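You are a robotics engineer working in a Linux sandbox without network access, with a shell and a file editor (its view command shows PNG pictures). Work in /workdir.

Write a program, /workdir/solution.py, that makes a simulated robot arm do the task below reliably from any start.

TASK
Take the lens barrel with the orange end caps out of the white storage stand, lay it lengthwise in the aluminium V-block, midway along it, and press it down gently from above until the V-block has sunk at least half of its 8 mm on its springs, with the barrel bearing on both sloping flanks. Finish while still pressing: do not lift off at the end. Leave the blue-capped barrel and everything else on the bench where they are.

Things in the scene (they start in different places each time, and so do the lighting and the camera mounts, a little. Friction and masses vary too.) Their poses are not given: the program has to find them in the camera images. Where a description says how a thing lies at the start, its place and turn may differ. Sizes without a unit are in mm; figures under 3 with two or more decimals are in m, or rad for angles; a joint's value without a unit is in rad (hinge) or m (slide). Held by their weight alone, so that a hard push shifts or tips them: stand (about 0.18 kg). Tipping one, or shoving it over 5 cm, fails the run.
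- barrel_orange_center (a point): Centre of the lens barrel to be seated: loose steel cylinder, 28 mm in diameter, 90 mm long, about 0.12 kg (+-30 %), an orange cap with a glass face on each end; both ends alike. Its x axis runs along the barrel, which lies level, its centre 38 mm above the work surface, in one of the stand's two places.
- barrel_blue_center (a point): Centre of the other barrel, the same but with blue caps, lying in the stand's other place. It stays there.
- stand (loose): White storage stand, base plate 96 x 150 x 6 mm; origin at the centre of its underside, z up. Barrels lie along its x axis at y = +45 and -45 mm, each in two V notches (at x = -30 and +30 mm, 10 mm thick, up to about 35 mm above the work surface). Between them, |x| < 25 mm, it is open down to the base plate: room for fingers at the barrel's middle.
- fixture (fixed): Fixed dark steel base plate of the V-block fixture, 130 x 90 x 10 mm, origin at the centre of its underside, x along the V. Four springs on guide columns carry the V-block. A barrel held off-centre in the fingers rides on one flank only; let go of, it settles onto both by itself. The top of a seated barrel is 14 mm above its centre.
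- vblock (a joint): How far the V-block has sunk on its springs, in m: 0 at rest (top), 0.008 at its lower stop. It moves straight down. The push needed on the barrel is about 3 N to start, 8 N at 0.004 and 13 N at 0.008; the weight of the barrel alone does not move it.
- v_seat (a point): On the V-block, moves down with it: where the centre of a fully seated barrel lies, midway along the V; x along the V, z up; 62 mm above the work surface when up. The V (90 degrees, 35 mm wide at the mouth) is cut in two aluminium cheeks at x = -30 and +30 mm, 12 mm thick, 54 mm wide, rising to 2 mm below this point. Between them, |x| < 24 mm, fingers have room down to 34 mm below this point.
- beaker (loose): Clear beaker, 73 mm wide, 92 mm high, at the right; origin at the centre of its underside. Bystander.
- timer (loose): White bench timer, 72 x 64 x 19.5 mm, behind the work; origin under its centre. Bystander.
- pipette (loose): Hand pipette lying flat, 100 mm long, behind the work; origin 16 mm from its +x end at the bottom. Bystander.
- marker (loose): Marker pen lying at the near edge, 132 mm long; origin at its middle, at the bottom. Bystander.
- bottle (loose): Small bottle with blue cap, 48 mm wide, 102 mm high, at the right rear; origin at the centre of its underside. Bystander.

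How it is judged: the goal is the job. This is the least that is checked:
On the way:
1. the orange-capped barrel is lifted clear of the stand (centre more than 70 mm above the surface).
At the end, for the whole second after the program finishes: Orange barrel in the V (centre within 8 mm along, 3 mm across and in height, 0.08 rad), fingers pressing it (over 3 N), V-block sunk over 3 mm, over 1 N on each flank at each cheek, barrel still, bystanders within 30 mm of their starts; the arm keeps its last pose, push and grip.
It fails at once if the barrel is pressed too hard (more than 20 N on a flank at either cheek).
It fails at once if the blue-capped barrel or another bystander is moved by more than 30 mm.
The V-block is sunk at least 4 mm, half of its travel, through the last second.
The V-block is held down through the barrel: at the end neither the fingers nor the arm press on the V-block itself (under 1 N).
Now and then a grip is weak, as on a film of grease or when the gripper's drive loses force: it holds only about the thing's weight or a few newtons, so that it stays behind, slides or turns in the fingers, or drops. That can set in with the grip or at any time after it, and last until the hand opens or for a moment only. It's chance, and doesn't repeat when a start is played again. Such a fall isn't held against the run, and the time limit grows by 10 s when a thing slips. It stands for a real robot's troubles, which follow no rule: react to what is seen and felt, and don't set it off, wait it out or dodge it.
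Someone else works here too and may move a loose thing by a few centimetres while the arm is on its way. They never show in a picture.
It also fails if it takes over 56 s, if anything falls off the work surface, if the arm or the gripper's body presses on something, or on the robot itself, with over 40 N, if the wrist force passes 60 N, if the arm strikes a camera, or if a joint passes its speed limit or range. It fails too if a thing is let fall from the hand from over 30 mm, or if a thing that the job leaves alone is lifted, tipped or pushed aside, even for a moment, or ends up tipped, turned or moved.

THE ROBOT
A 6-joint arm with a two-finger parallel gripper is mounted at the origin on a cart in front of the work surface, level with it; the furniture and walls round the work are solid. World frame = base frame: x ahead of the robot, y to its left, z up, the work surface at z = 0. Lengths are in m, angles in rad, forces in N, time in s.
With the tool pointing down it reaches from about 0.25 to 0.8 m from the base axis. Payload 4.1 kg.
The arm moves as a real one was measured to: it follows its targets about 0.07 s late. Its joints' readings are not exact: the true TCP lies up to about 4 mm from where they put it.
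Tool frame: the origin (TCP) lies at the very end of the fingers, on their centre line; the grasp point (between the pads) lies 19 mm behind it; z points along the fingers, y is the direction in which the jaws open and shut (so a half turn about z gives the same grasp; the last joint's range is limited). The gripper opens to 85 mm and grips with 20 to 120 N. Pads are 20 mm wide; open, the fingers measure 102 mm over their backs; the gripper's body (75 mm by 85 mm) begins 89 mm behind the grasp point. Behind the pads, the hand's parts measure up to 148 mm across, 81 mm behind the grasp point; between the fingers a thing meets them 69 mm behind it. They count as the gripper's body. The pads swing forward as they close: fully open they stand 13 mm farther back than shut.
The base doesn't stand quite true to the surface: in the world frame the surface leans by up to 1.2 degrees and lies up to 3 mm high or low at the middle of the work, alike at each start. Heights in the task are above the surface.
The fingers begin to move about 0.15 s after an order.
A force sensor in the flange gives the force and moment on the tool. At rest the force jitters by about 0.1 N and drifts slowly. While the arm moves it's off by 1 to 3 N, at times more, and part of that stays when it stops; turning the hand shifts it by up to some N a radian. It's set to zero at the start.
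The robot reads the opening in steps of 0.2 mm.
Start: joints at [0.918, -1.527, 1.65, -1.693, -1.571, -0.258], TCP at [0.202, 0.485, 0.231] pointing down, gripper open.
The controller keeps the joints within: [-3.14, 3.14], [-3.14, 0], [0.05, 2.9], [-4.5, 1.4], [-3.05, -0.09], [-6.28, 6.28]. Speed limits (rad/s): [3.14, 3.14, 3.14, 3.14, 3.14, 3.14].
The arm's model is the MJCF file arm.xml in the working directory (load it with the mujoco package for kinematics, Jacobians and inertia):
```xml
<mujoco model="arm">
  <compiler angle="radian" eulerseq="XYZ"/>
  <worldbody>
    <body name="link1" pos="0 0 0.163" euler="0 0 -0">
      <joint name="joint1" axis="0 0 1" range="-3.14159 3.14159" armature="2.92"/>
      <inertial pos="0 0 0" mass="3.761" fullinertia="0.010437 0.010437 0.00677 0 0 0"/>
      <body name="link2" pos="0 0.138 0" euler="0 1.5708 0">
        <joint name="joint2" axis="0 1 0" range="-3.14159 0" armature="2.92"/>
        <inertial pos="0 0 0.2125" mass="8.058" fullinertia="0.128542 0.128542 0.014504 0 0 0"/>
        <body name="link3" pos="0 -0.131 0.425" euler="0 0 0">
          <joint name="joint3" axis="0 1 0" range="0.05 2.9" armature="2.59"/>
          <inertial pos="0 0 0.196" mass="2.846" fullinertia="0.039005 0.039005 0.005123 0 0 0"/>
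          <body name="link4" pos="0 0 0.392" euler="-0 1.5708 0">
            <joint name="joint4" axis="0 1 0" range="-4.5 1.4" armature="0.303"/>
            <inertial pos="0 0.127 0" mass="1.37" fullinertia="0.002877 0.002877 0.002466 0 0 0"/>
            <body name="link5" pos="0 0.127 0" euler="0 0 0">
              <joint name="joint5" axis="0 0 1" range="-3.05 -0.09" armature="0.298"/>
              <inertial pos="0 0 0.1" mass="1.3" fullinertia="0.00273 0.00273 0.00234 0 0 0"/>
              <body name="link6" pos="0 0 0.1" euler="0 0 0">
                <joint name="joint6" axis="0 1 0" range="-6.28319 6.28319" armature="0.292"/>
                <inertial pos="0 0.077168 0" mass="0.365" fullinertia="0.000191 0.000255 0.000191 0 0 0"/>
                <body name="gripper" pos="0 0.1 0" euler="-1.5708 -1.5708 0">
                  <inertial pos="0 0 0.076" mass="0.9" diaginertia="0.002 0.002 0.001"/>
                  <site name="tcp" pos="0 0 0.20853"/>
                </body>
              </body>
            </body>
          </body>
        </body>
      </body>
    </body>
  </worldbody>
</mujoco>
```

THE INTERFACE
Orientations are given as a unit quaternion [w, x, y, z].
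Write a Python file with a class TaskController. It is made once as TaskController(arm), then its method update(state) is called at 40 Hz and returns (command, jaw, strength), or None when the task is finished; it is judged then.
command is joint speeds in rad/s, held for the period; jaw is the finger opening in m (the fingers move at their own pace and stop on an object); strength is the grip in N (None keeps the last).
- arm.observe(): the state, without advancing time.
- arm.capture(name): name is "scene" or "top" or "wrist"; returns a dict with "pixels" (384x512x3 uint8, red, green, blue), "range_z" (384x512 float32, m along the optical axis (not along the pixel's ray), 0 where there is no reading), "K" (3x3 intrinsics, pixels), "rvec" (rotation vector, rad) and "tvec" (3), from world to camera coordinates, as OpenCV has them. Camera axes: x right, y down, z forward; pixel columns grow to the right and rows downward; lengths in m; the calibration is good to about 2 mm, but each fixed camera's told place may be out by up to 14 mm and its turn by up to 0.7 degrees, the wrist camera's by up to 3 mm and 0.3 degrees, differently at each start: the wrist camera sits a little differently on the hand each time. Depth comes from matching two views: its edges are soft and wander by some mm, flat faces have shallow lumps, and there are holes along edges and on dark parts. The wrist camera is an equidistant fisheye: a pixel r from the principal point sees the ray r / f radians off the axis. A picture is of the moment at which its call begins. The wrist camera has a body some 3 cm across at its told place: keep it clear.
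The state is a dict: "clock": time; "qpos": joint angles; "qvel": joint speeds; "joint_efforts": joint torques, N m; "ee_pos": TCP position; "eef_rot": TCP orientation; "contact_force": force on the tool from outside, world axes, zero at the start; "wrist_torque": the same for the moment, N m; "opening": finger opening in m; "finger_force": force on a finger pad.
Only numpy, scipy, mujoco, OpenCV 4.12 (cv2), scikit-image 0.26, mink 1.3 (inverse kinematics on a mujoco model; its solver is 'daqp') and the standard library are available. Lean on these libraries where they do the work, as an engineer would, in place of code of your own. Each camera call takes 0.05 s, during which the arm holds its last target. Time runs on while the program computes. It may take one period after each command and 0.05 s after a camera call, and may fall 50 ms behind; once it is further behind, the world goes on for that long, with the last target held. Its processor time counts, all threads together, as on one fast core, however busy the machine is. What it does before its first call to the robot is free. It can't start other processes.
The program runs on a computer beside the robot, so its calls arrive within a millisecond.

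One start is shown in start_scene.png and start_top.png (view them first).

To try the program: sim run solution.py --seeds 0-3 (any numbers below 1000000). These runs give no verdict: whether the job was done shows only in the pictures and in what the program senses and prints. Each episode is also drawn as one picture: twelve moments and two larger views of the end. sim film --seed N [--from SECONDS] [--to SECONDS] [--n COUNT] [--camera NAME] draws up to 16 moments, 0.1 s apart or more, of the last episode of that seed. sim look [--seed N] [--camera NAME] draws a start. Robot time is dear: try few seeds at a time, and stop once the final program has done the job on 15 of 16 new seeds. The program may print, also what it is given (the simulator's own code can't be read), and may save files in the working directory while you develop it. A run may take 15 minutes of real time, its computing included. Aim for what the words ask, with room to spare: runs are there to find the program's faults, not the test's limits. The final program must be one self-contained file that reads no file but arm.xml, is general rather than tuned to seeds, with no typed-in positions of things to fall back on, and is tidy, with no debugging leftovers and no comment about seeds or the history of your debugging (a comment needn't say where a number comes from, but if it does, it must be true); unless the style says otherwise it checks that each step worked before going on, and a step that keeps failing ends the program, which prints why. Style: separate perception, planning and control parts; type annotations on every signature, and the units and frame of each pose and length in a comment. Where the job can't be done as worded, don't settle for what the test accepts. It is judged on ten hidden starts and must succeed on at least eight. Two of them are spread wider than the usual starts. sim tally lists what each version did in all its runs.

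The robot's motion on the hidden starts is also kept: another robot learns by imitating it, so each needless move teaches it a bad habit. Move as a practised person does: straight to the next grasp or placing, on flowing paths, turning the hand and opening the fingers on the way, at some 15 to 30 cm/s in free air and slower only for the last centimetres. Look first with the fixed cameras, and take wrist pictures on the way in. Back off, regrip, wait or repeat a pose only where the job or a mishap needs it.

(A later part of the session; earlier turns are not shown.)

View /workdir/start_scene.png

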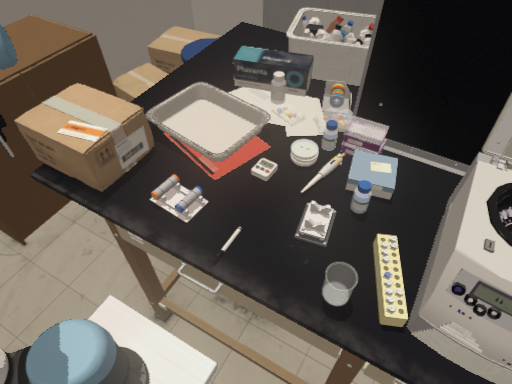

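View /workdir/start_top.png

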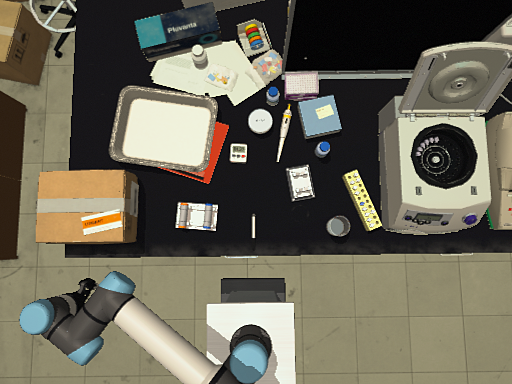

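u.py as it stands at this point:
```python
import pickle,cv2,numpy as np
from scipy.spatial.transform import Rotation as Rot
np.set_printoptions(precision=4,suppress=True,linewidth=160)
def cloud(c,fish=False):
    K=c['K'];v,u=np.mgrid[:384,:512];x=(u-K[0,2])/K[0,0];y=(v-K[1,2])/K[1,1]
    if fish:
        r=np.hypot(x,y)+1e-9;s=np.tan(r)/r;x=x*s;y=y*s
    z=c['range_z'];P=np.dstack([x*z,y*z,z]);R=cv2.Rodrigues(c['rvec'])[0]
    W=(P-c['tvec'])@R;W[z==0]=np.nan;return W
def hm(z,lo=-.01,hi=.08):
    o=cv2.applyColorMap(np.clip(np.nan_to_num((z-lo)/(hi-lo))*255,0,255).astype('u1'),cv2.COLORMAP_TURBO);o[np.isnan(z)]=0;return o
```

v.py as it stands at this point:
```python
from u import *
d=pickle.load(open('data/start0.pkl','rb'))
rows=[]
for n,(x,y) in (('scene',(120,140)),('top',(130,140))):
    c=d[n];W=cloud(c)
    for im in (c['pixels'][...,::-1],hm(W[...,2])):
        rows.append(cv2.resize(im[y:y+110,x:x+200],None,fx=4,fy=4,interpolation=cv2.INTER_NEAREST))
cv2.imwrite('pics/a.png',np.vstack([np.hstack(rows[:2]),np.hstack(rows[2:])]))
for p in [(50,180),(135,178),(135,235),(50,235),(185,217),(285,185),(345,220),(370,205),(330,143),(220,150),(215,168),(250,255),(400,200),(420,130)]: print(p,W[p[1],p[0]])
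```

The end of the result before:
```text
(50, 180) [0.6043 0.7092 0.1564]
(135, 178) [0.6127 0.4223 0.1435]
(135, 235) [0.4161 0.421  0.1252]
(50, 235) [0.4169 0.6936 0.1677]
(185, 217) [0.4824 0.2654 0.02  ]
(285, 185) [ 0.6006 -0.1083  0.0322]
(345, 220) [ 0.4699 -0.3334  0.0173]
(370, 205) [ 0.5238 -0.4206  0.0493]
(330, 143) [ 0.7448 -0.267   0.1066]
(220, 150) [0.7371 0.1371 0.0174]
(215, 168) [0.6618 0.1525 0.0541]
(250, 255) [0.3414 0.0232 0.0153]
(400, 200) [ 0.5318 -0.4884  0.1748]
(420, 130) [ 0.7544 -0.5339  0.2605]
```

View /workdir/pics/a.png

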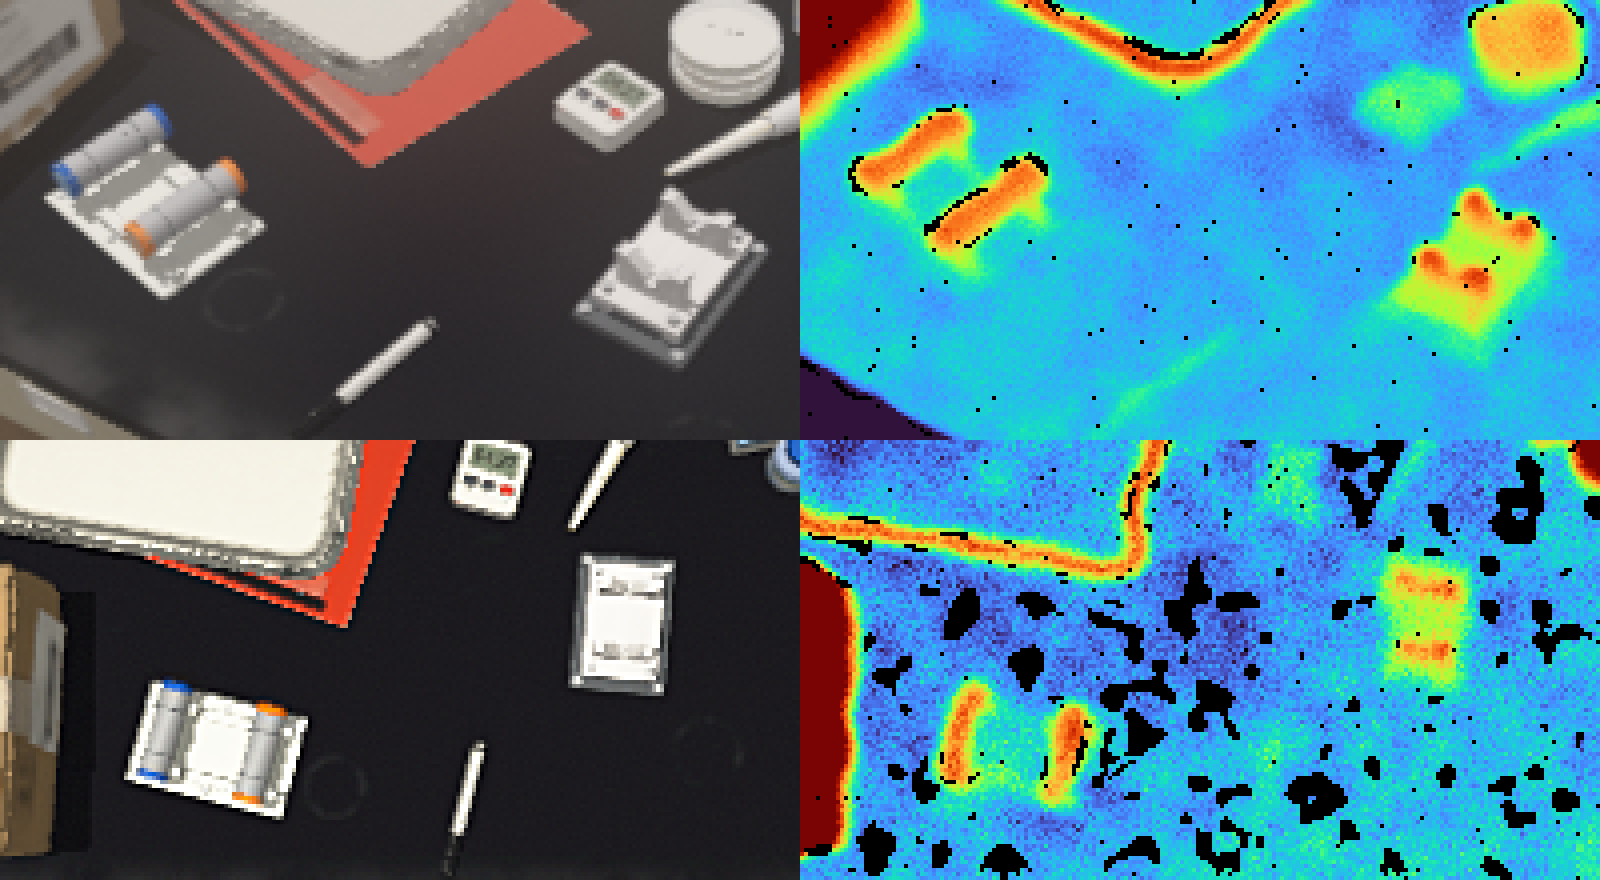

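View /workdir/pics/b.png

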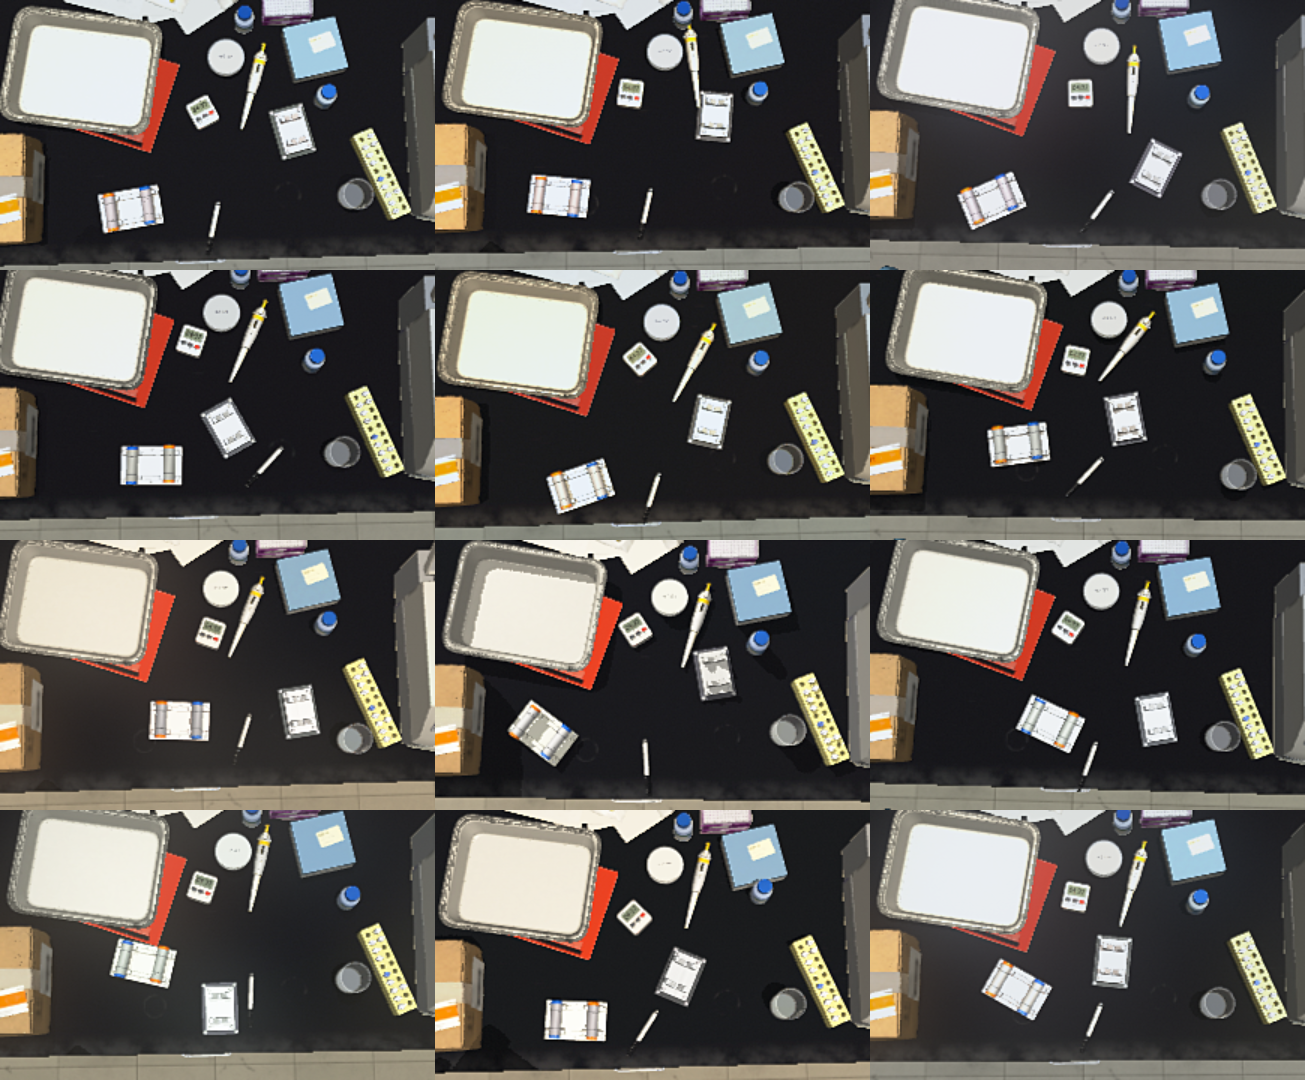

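```bash
cd /workdir; cat > v.py <<'E'
from u import *
d=pickle.load(open('data/start0.pkl','rb'))
for n in ('top','scene','wrist'):
    c=d[n];W=cloud(c,n=='wrist');h=cv2.cvtColor(c['pixels'],cv2.COLOR_RGB2HSV)
    m=cv2.inRange(h,(8,120,80),(22,255,255));N,l,s,ce=cv2.connectedComponentsWithStats(m)
    for i in range(1,N):
        p=np.nanmedian(W[l==i],0)
        if s[i,4]>4 and -0.02<p[2]<.1:print(n,s[i],p,np.median(h[l==i],0))
E
python v.py 2>/dev/null
```

```text
top [255  32   7   4   7] [ 1.1862 -0.0086  0.0622] [ 16. 228. 153.]
top [259  40  13   8  48] [ 1.1473 -0.0312  0.0627] [ 16.  255.  212.5]
top [231  80   5   4   8] [1.0066 0.0902 0.025 ] [ 17.  122.5 238.5]
top [194 205   8   4  19] [0.518  0.2161 0.0416] [ 13. 228. 242.]
top [138 217   5   3   7] [0.4768 0.4147 0.0874] [ 18. 125.  90.]
top [188 228   7   3  14] [0.4374 0.2393 0.0402] [ 14.  211.5 248.5]
top [ 99 243  10   2  12] [0.385  0.555  0.0907] [ 17. 123. 104.]
scene [327  86  13   4  13] [ 1.1864 -0.0226  0.0612] [ 16. 146. 187.]
scene [331  89   5   1   5] [ 1.1637 -0.0294  0.0661] [ 15. 127. 135.]
scene [327  92  12   4  22] [ 1.1416 -0.0387  0.064 ] [ 14.5 142.5 194.5]
scene [175 179   7   9  21] [0.5092 0.2071 0.051 ] [ 12. 156. 193.]
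scene [152 196   6   8  21] [0.4224 0.2247 0.0534] [ 12. 148. 191.]
wrist [473 238   8  16  53] [0.5184 0.2174 0.0428] [ 12. 202. 240.]
wrist [432 248  12  17 104] [0.4293 0.242  0.052 ] [ 12. 192. 193.]
```

```bash
cd /workdir; python -c "
from u import *
d=pickle.load(open('data/start0.pkl','rb'));W=cloud(d['top']);print(W[185,285],W[176,286],W[193,285])"
cat > probe1.py <<'E'
import pickle, numpy as np, mujoco
from scipy.spatial.transform import Rotation as Rot
class TaskController:
    def __init__(s, arm):
        s.arm=arm; s.m=mujoco.MjModel.from_xml_path('arm.xml'); s.d=mujoco.MjData(s.m); s.g=s.run(); s.jaw=.085; s.log=[]; s.pics=[]
    def cap(s,tag):
        st=s.arm.observe(); c=s.arm.capture('wrist'); c['st']=st; c['tag']=tag; s.pics.append(c)
    def move(s,p,yaw,T,caps=()):
        p0,y0=s.p.copy(),s.yaw; n=int(T*40)
        for k in range(1,n+9):
            u=min(k/n,1); u=u**3*(10-15*u+6*u*u)
            s.p=p0+(np.array(p)-p0)*u; s.yaw=y0+(yaw-y0)*u
            R=Rot.from_euler('ZX',[s.yaw,np.pi]).as_matrix(); q=s.q.copy()
            for _ in range(3):
                s.d.qpos[:]=q; mujoco.mj_forward(s.m,s.d); J=np.zeros((6,6)); mujoco.mj_jacSite(s.m,s.d,J[:3],J[3:],0)
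                q+=np.linalg.solve(J,np.r_[s.p-s.d.site_xpos[0],Rot.from_matrix(R@s.d.site_xmat[0].reshape(3,3).T).as_rotvec()])
            v=(q-s.q)*40; s.q=q
            yield v,s.jaw,40
            if k in caps: s.cap('mv')
    def run(s):
        s.q=s.st['qpos'].copy(); s.p=s.st['ee_pos'].copy(); s.yaw=1.176
        yield from s.move([.474,.229,.2],-.27,1.8,(36,)); s.cap('b200')
        yield from s.move([.474,.229,.13],-.27,.6); s.cap('b130')
        s.jaw=.06
        yield from s.move([.474,.229,.08],-.27,.6); s.cap('b80')
        s.jaw=.028
        yield from s.move([.57,-.02,.13],-.05,1.5); s.cap('v130side')
        yield from s.move([.60,-.11,.13],-.05,.7); s.cap('v130')
        s.jaw=0
        yield from s.move([.60,-.11,.09],-.05,.6); s.cap('v90')
        pickle.dump((s.pics,s.log),open('data/probe1.pkl','wb'))
    def update(s, st):
        s.st=st; r=next(s.g,None); s.log.append((st,s.q.copy(),s.p.copy())); return r
E
sim run probe1.py --seeds 0
cat > v.py <<'E'
from u import *
P,L=pickle.load(open('data/probe1.pkl','rb'))
ims=[np.vstack([c['pixels'][...,::-1],hm(cloud(c,1)[...,2])]) for c in P[1:]]
cv2.imwrite('pics/a.png',np.vstack([np.hstack(ims[:3]),np.hstack(ims[3:])]))
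for c in P:
    st=c['st'];R=cv2.Rodrigues(c['rvec'])[0];p=-R.T@c['tvec'];Rt=Rot.from_quat(st['eef_rot'],scalar_first=True).as_matrix()
    print(c['tag'],Rt.T@(p-st['ee_pos']),Rot.from_matrix(Rt.T@R.T).as_rotvec())
for st,q,p in L[28:48]+L[48::6]: print(round(st['clock'],3),st['ee_pos'],p-st['ee_pos'],st['qvel'][0],st['contact_force'].round(2),st['opening'],st['finger_force'])
E
python v.py
```

View /workdir/pics/a.png

```text
[ 0.6006 -0.1083  0.0322] [ 0.632  -0.1108  0.0517] [ 0.5689 -0.1066  0.0487]
seed 0: ran (8.65 s)
  peaks (forces smoothed over 0.04 s; joint_speed as a share of its limit): {'wrist_N': 4.58, 'joint_speed': 0.27}
seed 0 drawn, picture: /workdir/pics/film_2_0.png
1 run
mv [ 0.0821  0.0092 -0.19  ] [-0.2178 -0.2183  1.5613]
b200 [ 0.0821  0.0092 -0.19  ] [-0.2178 -0.2183  1.5612]
b130 [ 0.0822  0.0092 -0.19  ] [-0.2178 -0.2183  1.5613]
b80 [ 0.0821  0.0092 -0.19  ] [-0.2179 -0.2183  1.5613]
v130side [ 0.0822  0.0092 -0.19  ] [-0.2178 -0.2183  1.5613]
v130 [ 0.0822  0.0092 -0.19  ] [-0.2178 -0.2183  1.5613]
v90 [ 0.0821  0.0092 -0.19  ] [-0.2178 -0.2183  1.5613]
0.7 [0.2679 0.4228 0.2237] [ 0.0217 -0.0206 -0.0026] -0.6710907150028536 [ 0.04 -0.04 -0.15] 0.085064 0.0
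0.725 [0.2739 0.4172 0.223 ] [ 0.0223 -0.0212 -0.0026] -0.6940948364432201 [ 0.25 -1.2  -0.12] 0.085064 0.0
0.75 [0.2801 0.4113 0.2223] [ 0.0229 -0.0217 -0.0027] -0.716559388846603 [-0.32 -1.01  0.7 ] 0.085064 0.0
0.775 [0.2865 0.4053 0.2215] [ 0.0234 -0.0221 -0.0028] -0.7354137670543872 [-0.08 -0.02  0.65] 0.085064 0.0
0.8 [0.293  0.3992 0.2208] [ 0.0238 -0.0225 -0.0028] -0.7525040219249712 [ 1.18 -0.23 -0.91] 0.085064 0.0
0.825 [0.2997 0.3929 0.22  ] [ 0.0241 -0.0229 -0.0028] -0.7659353714252527 [ 1.01 -1.2   0.09] 0.085064 0.0
0.85 [0.3065 0.3866 0.2193] [ 0.0244 -0.0231 -0.0029] -0.7765178474639326 [ 2.78 -2.06  0.17] 0.085064 0.0
0.875 [0.3134 0.3801 0.2185] [ 0.0245 -0.0233 -0.0029] -0.7858540526051151 [ 2.03 -1.01 -0.79] 0.085064 0.0
0.9 [0.3204 0.3735 0.2177] [ 0.0246 -0.0234 -0.0029] -0.7901781432334227 [ 2.02 -1.89 -0.41] 0.085064 0.0
0.975 [0.336  0.3587 0.2157] [ 0.0161 -0.0152 -0.0018] -0.29734862961795255 [ 3.08 -2.26 -1.  ] 0.085064 0.0
1.0 [0.3391 0.3558 0.2154] [ 0.02   -0.0189 -0.0022] -0.4320777735966173 [-0.38  1.39 -0.43] 0.085064 0.0
1.025 [0.3437 0.3516 0.215 ] [ 0.0224 -0.0212 -0.0027] -0.5851627036893854 [2.51 1.27 0.29] 0.085064 0.0
1.05 [0.3495 0.3462 0.2144] [ 0.0235 -0.0223 -0.0028] -0.67800470725229 [ 2.03 -0.62  0.15] 0.085064 0.0
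1.075 [0.3559 0.3402 0.2137] [ 0.0238 -0.0226 -0.0029] -0.7223545378445269 [ 2.42 -0.52  0.08] 0.085064 0.0
1.1 [0.3626 0.3339 0.2128] [ 0.0237 -0.0225 -0.0028] -0.7377206630251429 [ 3.49 -2.12 -0.64] 0.085064 0.0
1.125 [0.3695 0.3275 0.2121] [ 0.0234 -0.0222 -0.0028] -0.7332510274420918 [ 3.67 -1.86 -0.02] 0.085064 0.0
1.15 [0.3762 0.3211 0.2113] [ 0.0229 -0.0218 -0.0027] -0.7216817951043437 [ 4.59 -2.97 -0.25] 0.085064 0.0
1.175 [0.3829 0.3148 0.2105] [ 0.0223 -0.0212 -0.0027] -0.7022834089167146 [ 4.35 -3.91 -0.17] 0.085064 0.0
1.2 [0.3895 0.3086 0.2097] [ 0.0217 -0.0206 -0.0025] -0.6809874414374497 [ 5.33 -2.42 -0.78] 0.085064 0.0
1.225 [0.3959 0.3026 0.209 ] [ 0.021  -0.02   -0.0025] -0.6553428877689346 [ 4.57 -3.8  -0.29] 0.085064 0.0
1.25 [0.4021 0.2967 0.2083] [ 0.0203 -0.0192 -0.0024] -0.6298152976905872 [ 4.1  -4.09  0.12] 0.085064 0.0
1.4 [0.4348 0.2659 0.2045] [ 0.0149 -0.014  -0.0017] -0.4529398614949839 [ 4.79 -3.39 -0.67] 0.085064 0.0
1.55 [0.4578 0.2442 0.2018] [ 0.0086 -0.0081 -0.0009] -0.26902624858340685 [ 4.87 -5.15 -0.27] 0.085064 0.0
1.7 [0.4701 0.2326 0.2004] [ 0.0031 -0.0028 -0.0003] -0.11012779940446218 [ 4.43 -6.28 -0.22] 0.085064 0.0
1.85 [0.4738 0.2291 0.2   ] [ 0.0002 -0.0001  0.    ] -0.01321916310337975 [ 4.96 -5.83 -0.42] 0.085064 0.0
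2.0 [0.474 0.229 0.2  ] [-0.  0.  0.] 0.0004206477804178011 [ 4.65 -5.73 -0.32] 0.085064 0.0
2.2 [0.4741 0.229  0.1997] [-0.0001 -0.     -0.0042] 0.0005113985666174101 [ 4.24 -5.49  0.28] 0.085064 0.0
2.35 [0.4744 0.2291 0.1872] [-0.0004 -0.0001 -0.0168] 8.185196486476254e-05 [ 4.93 -6.36  0.74] 0.085064 0.0
2.5 [0.4741 0.229  0.1572] [-0.0001 -0.     -0.0165] 0.0006157843107097935 [ 4.4  -6.09 -0.65] 0.085064 0.0
2.65 [0.4737 0.2289 0.1337] [ 0.0003  0.0001 -0.0037] -0.00044801736183565117 [ 5.02 -6.11 -1.31] 0.085064 0.0
2.8 [0.4739 0.229  0.1299] [ 0.0001 -0.      0.0001] 0.000504533144449468 [ 4.67 -6.15 -0.17] 0.085064 0.0
3.0 [0.474 0.229 0.13 ] [-0.      0.     -0.0008] -0.000333780216271264 [ 4.61 -6.45  0.05] 0.085064 0.0
3.15 [0.4742 0.2291 0.1257] [-0.0002 -0.0001 -0.0094] -0.0003987536841556006 [ 4.85 -6.27  0.46] 0.079112 0.0
3.3 [0.4742 0.2291 0.1071] [-0.0002 -0.0001 -0.0133] -9.176271995764212e-06 [ 4.56 -6.27 -0.33] 0.060264000000000005 0.0
3.45 [0.4738 0.229  0.0866] [ 0.0002  0.     -0.0058] 0.00013855432793024257 [ 4.2  -5.9   0.17] 0.060016 0.0
3.6 [0.4738 0.229  0.0799] [0.0002 0.     0.0001] 0.0009104730750251506 [ 4.25 -5.87 -0.56] 0.060016 0.0
3.75 [0.474 0.229 0.08 ] [-0. -0.  0.] -0.0008542417276553166 [ 4.54 -5.94 -0.5 ] 0.060016 0.0
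3.95 [0.4742 0.2284 0.0801] [ 0.0011 -0.0027  0.0005] -0.03468812667326211 [ 4.12 -5.35 -0.34] 0.060016 0.0
4.1 [0.477  0.2211 0.0816] [ 0.0039 -0.0099  0.002 ] -0.18303779830346797 [ 4.38 -5.29 -0.61] 0.039184000000000004 0.0
4.25 [0.4849 0.2008 0.0857] [ 0.007  -0.0181  0.0036] -0.37322059841198413 [ 4.7  -5.27  0.16] 0.028024 0.0
4.4 [0.4979 0.1671 0.0925] [ 0.0094 -0.0245  0.0049] -0.5291148625268316 [ 3.45 -4.41 -0.54] 0.028024 0.0
4.55 [0.5146 0.124  0.1011] [ 0.0104 -0.0273  0.0054] -0.5938601686746544 [ 5.26 -3.87 -1.35] 0.028024 0.0
4.7 [0.5325 0.0777 0.1104] [ 0.0098 -0.0257  0.0052] -0.553108789143109 [ 4.14 -5.99  0.28] 0.028024 0.0
4.85 [0.5487 0.0356 0.1189] [ 0.0077 -0.0203  0.004 ] -0.4315769784044355 [ 4.86 -6.16 -0.83] 0.028024 0.0
5.0 [0.5609 0.0038 0.1252] [ 0.0047 -0.0124  0.0025] -0.27174161405206204 [ 5.08 -5.68 -0.32] 0.028024 0.0
5.15 [ 0.5678 -0.0142  0.1288] [ 0.0017 -0.0045  0.0009] -0.11666039429540226 [ 3.36 -5.47 -0.61] 0.028024 0.0
5.3 [ 0.5699 -0.0198  0.1299] [ 0.0001 -0.0002  0.0001] -0.013017012156576958 [ 4.96 -4.48 -0.58] 0.028024 0.0
5.45 [ 0.57 -0.02  0.13] [-0.  0.  0.] 0.0008193296654053006 [ 4.49 -4.13 -0.46] 0.028024 0.0
5.65 [ 0.5701 -0.0203  0.13  ] [ 0.0011 -0.0035 -0.    ] -0.022051367392743687 [ 4.01 -3.63 -0.34] 0.028024 0.0
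5.8 [ 0.5739 -0.0314  0.1301] [ 0.0053 -0.0161 -0.0001] -0.2240670647048313 [ 4.06 -2.99 -0.19] 0.028024 0.0
5.95 [ 0.5841 -0.0618  0.1301] [ 0.0067 -0.0207 -0.0001] -0.3470530260418382 [ 5.55 -4.06  0.39] 0.028024 0.0
6.1 [ 0.5949 -0.0945  0.13  ] [ 0.0039 -0.0117  0.    ] -0.23668358082670415 [ 5.03 -4.6   0.26] 0.028024 0.0
6.25 [ 0.5997 -0.1093  0.1299] [ 0.0003 -0.0007  0.0001] -0.03849751519173648 [ 4.37 -5.28 -0.34] 0.028024 0.0
6.4 [ 0.6    -0.1101  0.13  ] [-0.      0.0001  0.    ] 0.0026272958287863603 [ 4.48 -4.13 -0.36] 0.028024 0.0
6.6 [ 0.6001 -0.11    0.1298] [-0.0001 -0.     -0.0024] 6.042895217029232e-05 [ 4.46 -4.33  0.27] 0.028024 0.0
6.75 [ 0.6002 -0.1101  0.1228] [-0.0002  0.0001 -0.0097] 0.0008996855120438806 [ 4.43 -4.67  1.21] 0.014632000000000001 0.0
6.9 [ 0.6    -0.11    0.1055] [-0.      0.     -0.0094] 7.565832092302587e-05 [ 4.18 -5.03  1.88] 0.0 0.0
7.05 [ 0.5998 -0.1099  0.0921] [ 0.0002 -0.0001 -0.002 ] -0.0002095857296346105 [ 4.47 -5.16 -0.16] 0.0 0.0
7.2 [ 0.5999 -0.11    0.0899] [ 0.0001 -0.      0.0001] 0.0008054103141533595 [ 4.54 -4.1   0.43] 0.0 0.0
```

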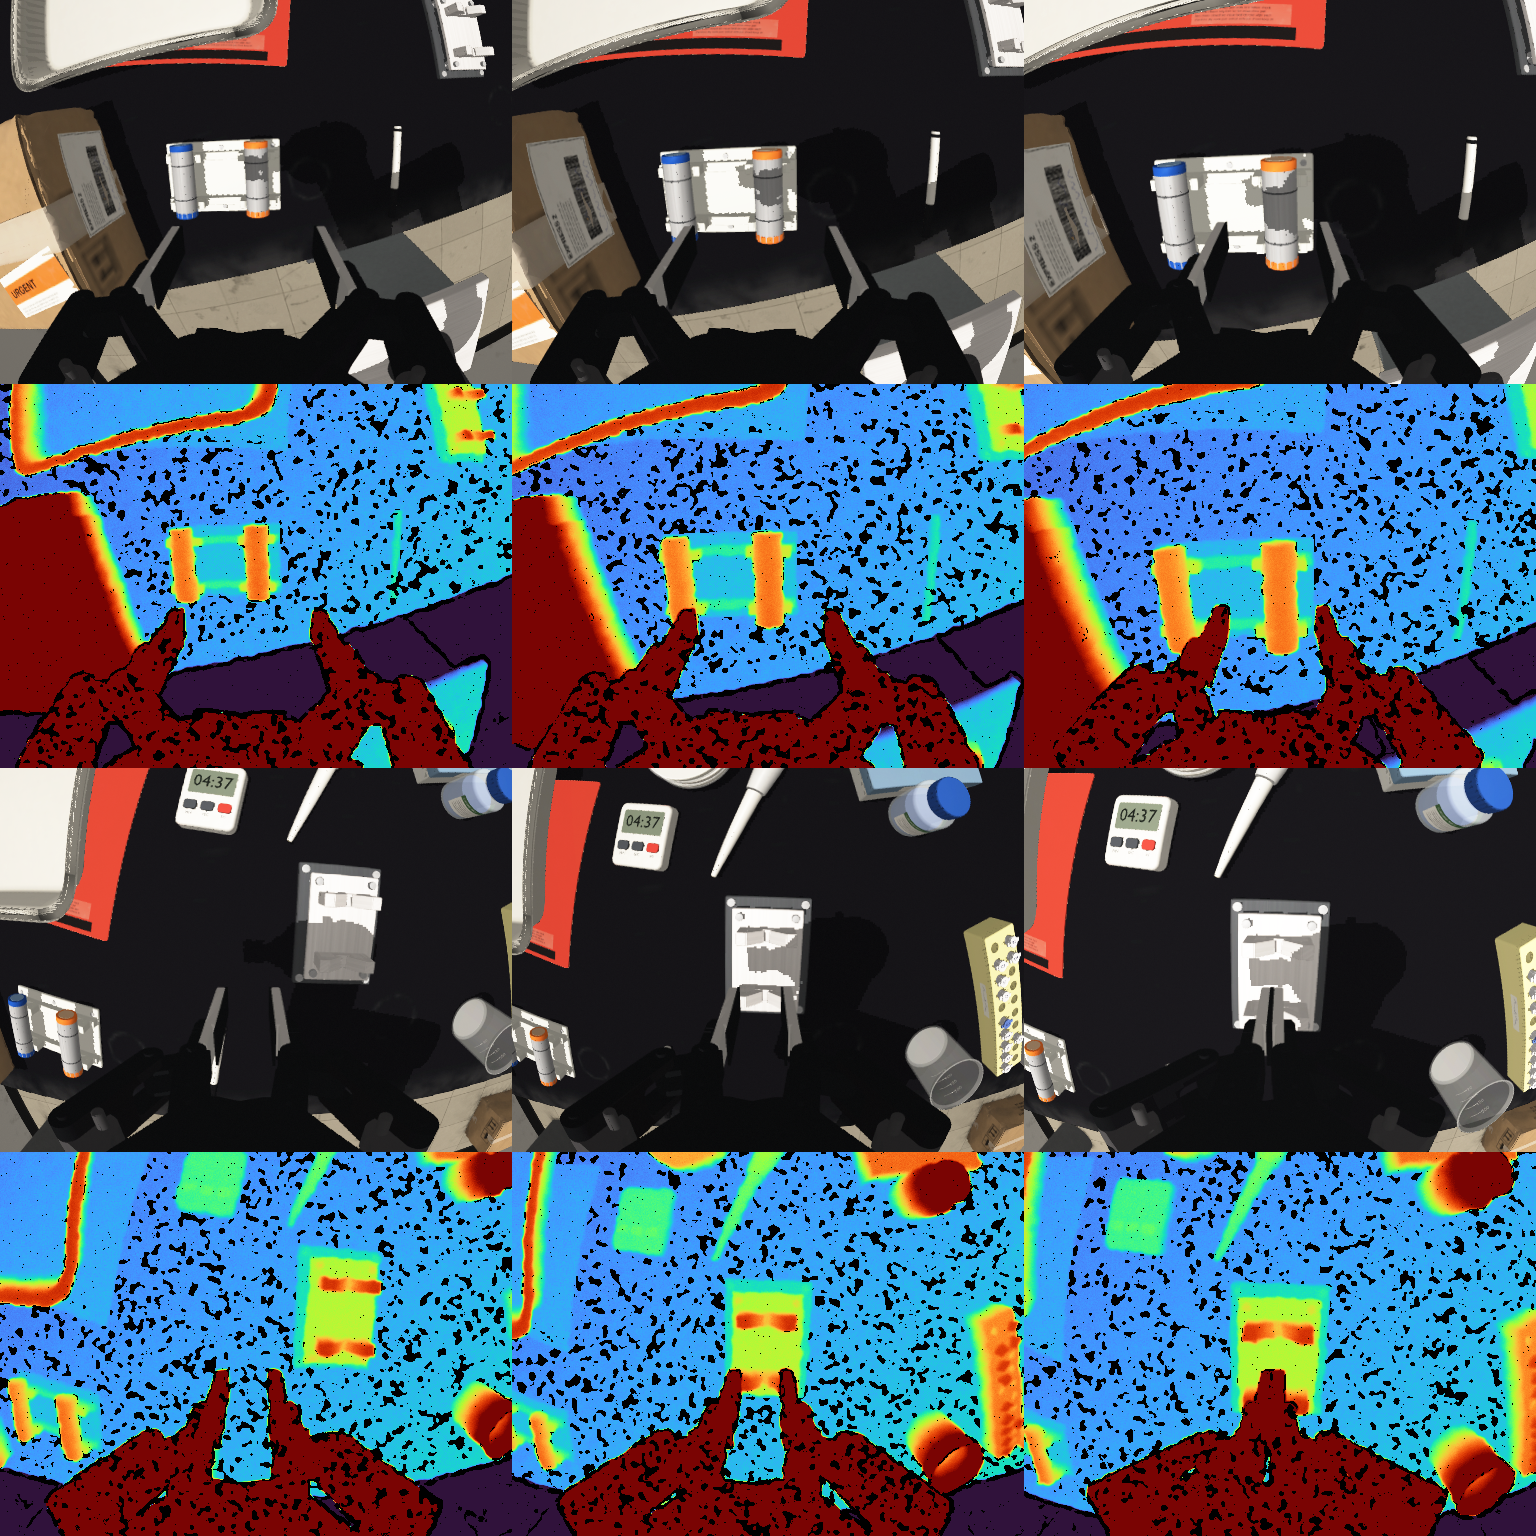

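```bash
cd /workdir; cat > v.py <<'E'
from u import *
P,L=pickle.load(open('data/probe1.pkl','rb'))
def plot(Q,C,a,b,s=4000,size=(640,400),o=(320,200)):
    im=np.full((size[1],size[0],3),60,'u1')
    for k in range(-10,11):
        cv2.line(im,(int(o[0]+k*s/100),0),(int(o[0]+k*s/100),999),(0,90+80*(k==0),0));cv2.line(im,(0,int(o[1]+k*s/100)),(999,int(o[1]+k*s/100)),(0,90+80*(k==0),0))
    for q,c in zip(Q,C): cv2.circle(im,(int(o[0]+q[a]*s),int(o[1]-q[b]*s)),1,tuple(int(x) for x in c),-1)
    return im
rows=[]
for i,ce,yaw in ((3,[.474,.229,0],-.27),(4,[.6,-.11,0],-.05),(5,[.6,-.11,0],-.05)):
    c=P[i];W=cloud(c,1);Q=(W-ce)@Rot.from_euler('z',yaw).as_matrix();m=(abs(Q[...,0])<.08)&(abs(Q[...,1])<.055)&(Q[...,2]<.075)
    C=c['pixels'][...,::-1][m];H=hm(Q[...,2])[m];Q=Q[m]
    rows.append(np.hstack([plot(Q,C if i==3 else H,0,1),plot(Q,C,0,2,o=(320,360)),plot(Q,C,1,2,size=(440,400),o=(220,360))]))
cv2.imwrite('pics/a.png',np.vstack(rows))
cv2.imwrite('pics/b.png',np.hstack([cv2.resize(P[i]['pixels'][120:300,190:320,::-1],None,fx=4,fy=4,interpolation=cv2.INTER_NEAREST) for i in (3,5,6)]))
E
python v.py
```

View /workdir/pics/a.png

View /workdir/pics/b.png

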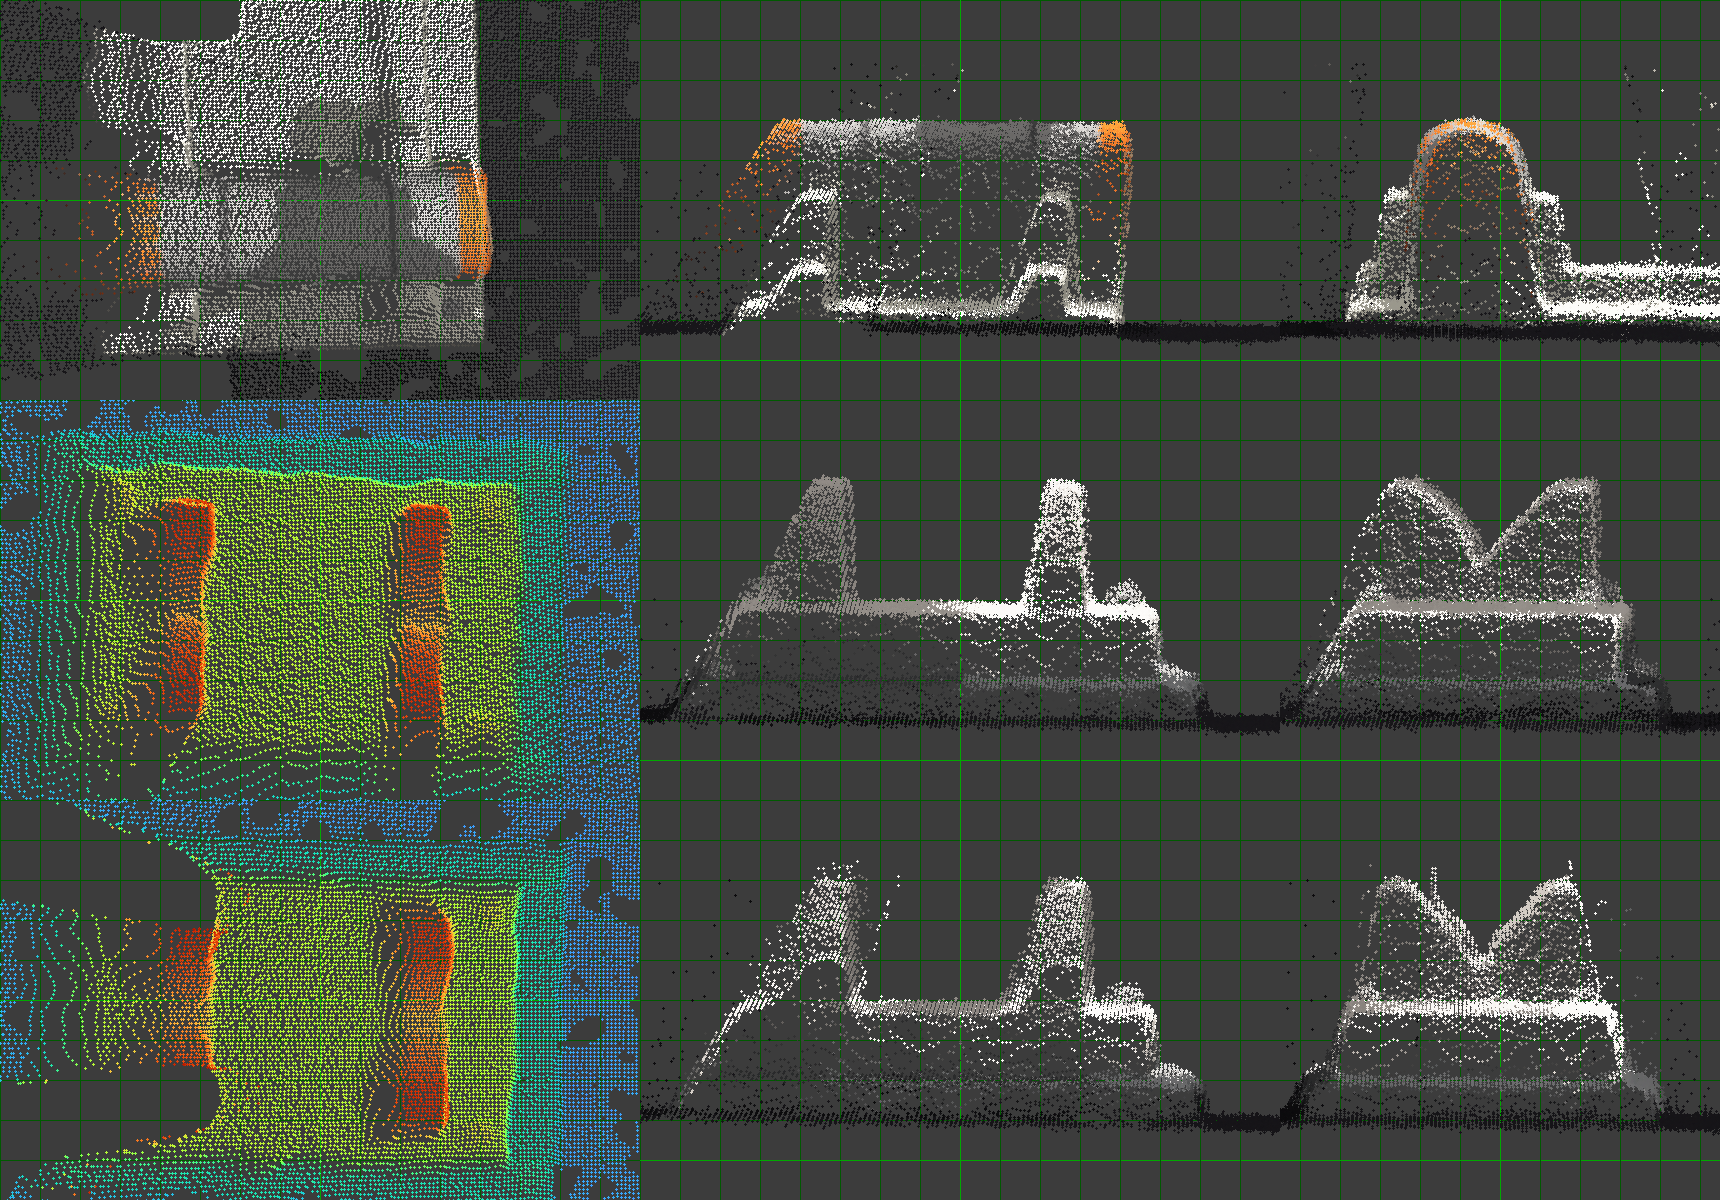

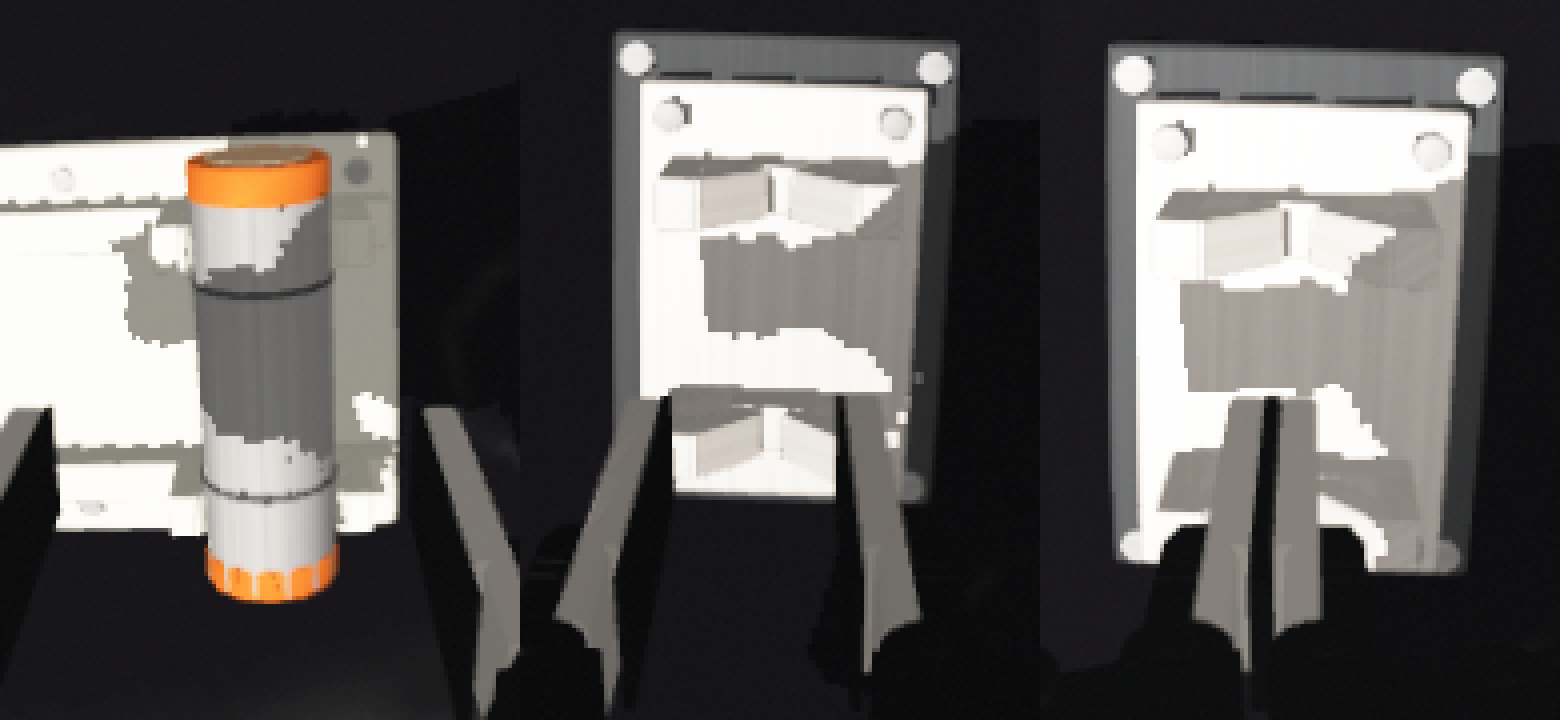

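```bash
cd /workdir; sed -n '/^def plot/,/return im/p' v.py >> u.py; cat > v.py <<'E'
from u import *
P,L=pickle.load(open('data/probe1.pkl','rb'))
d=pickle.load(open('data/start0.pkl','rb'));c=d['wrist'];c['st']=d['st']
rows=[]
for c in (c,P[1],P[3],P[5]):
    st=c['st'];W=cloud(c,1);Q=(W-st['ee_pos'])@Rot.from_quat(st['eef_rot'],scalar_first=True).as_matrix()*[1,1,-1]
    m=(abs(Q[...,0])<.03)&(abs(Q[...,1])<.07)&(Q[...,2]<.07)&(Q[...,2]>-.01)
    C=np.clip(c['pixels'][...,::-1][m]*2.,0,255);Q=Q[m]
    rows.append(np.hstack([plot(Q,C,1,0),plot(Q,C,0,2,size=(300,400),o=(150,360)),plot(Q,C,1,2,o=(320,360))]))
cv2.imwrite('pics/a.png',np.vstack(rows))
E
python v.py
```

View /workdir/pics/a.png

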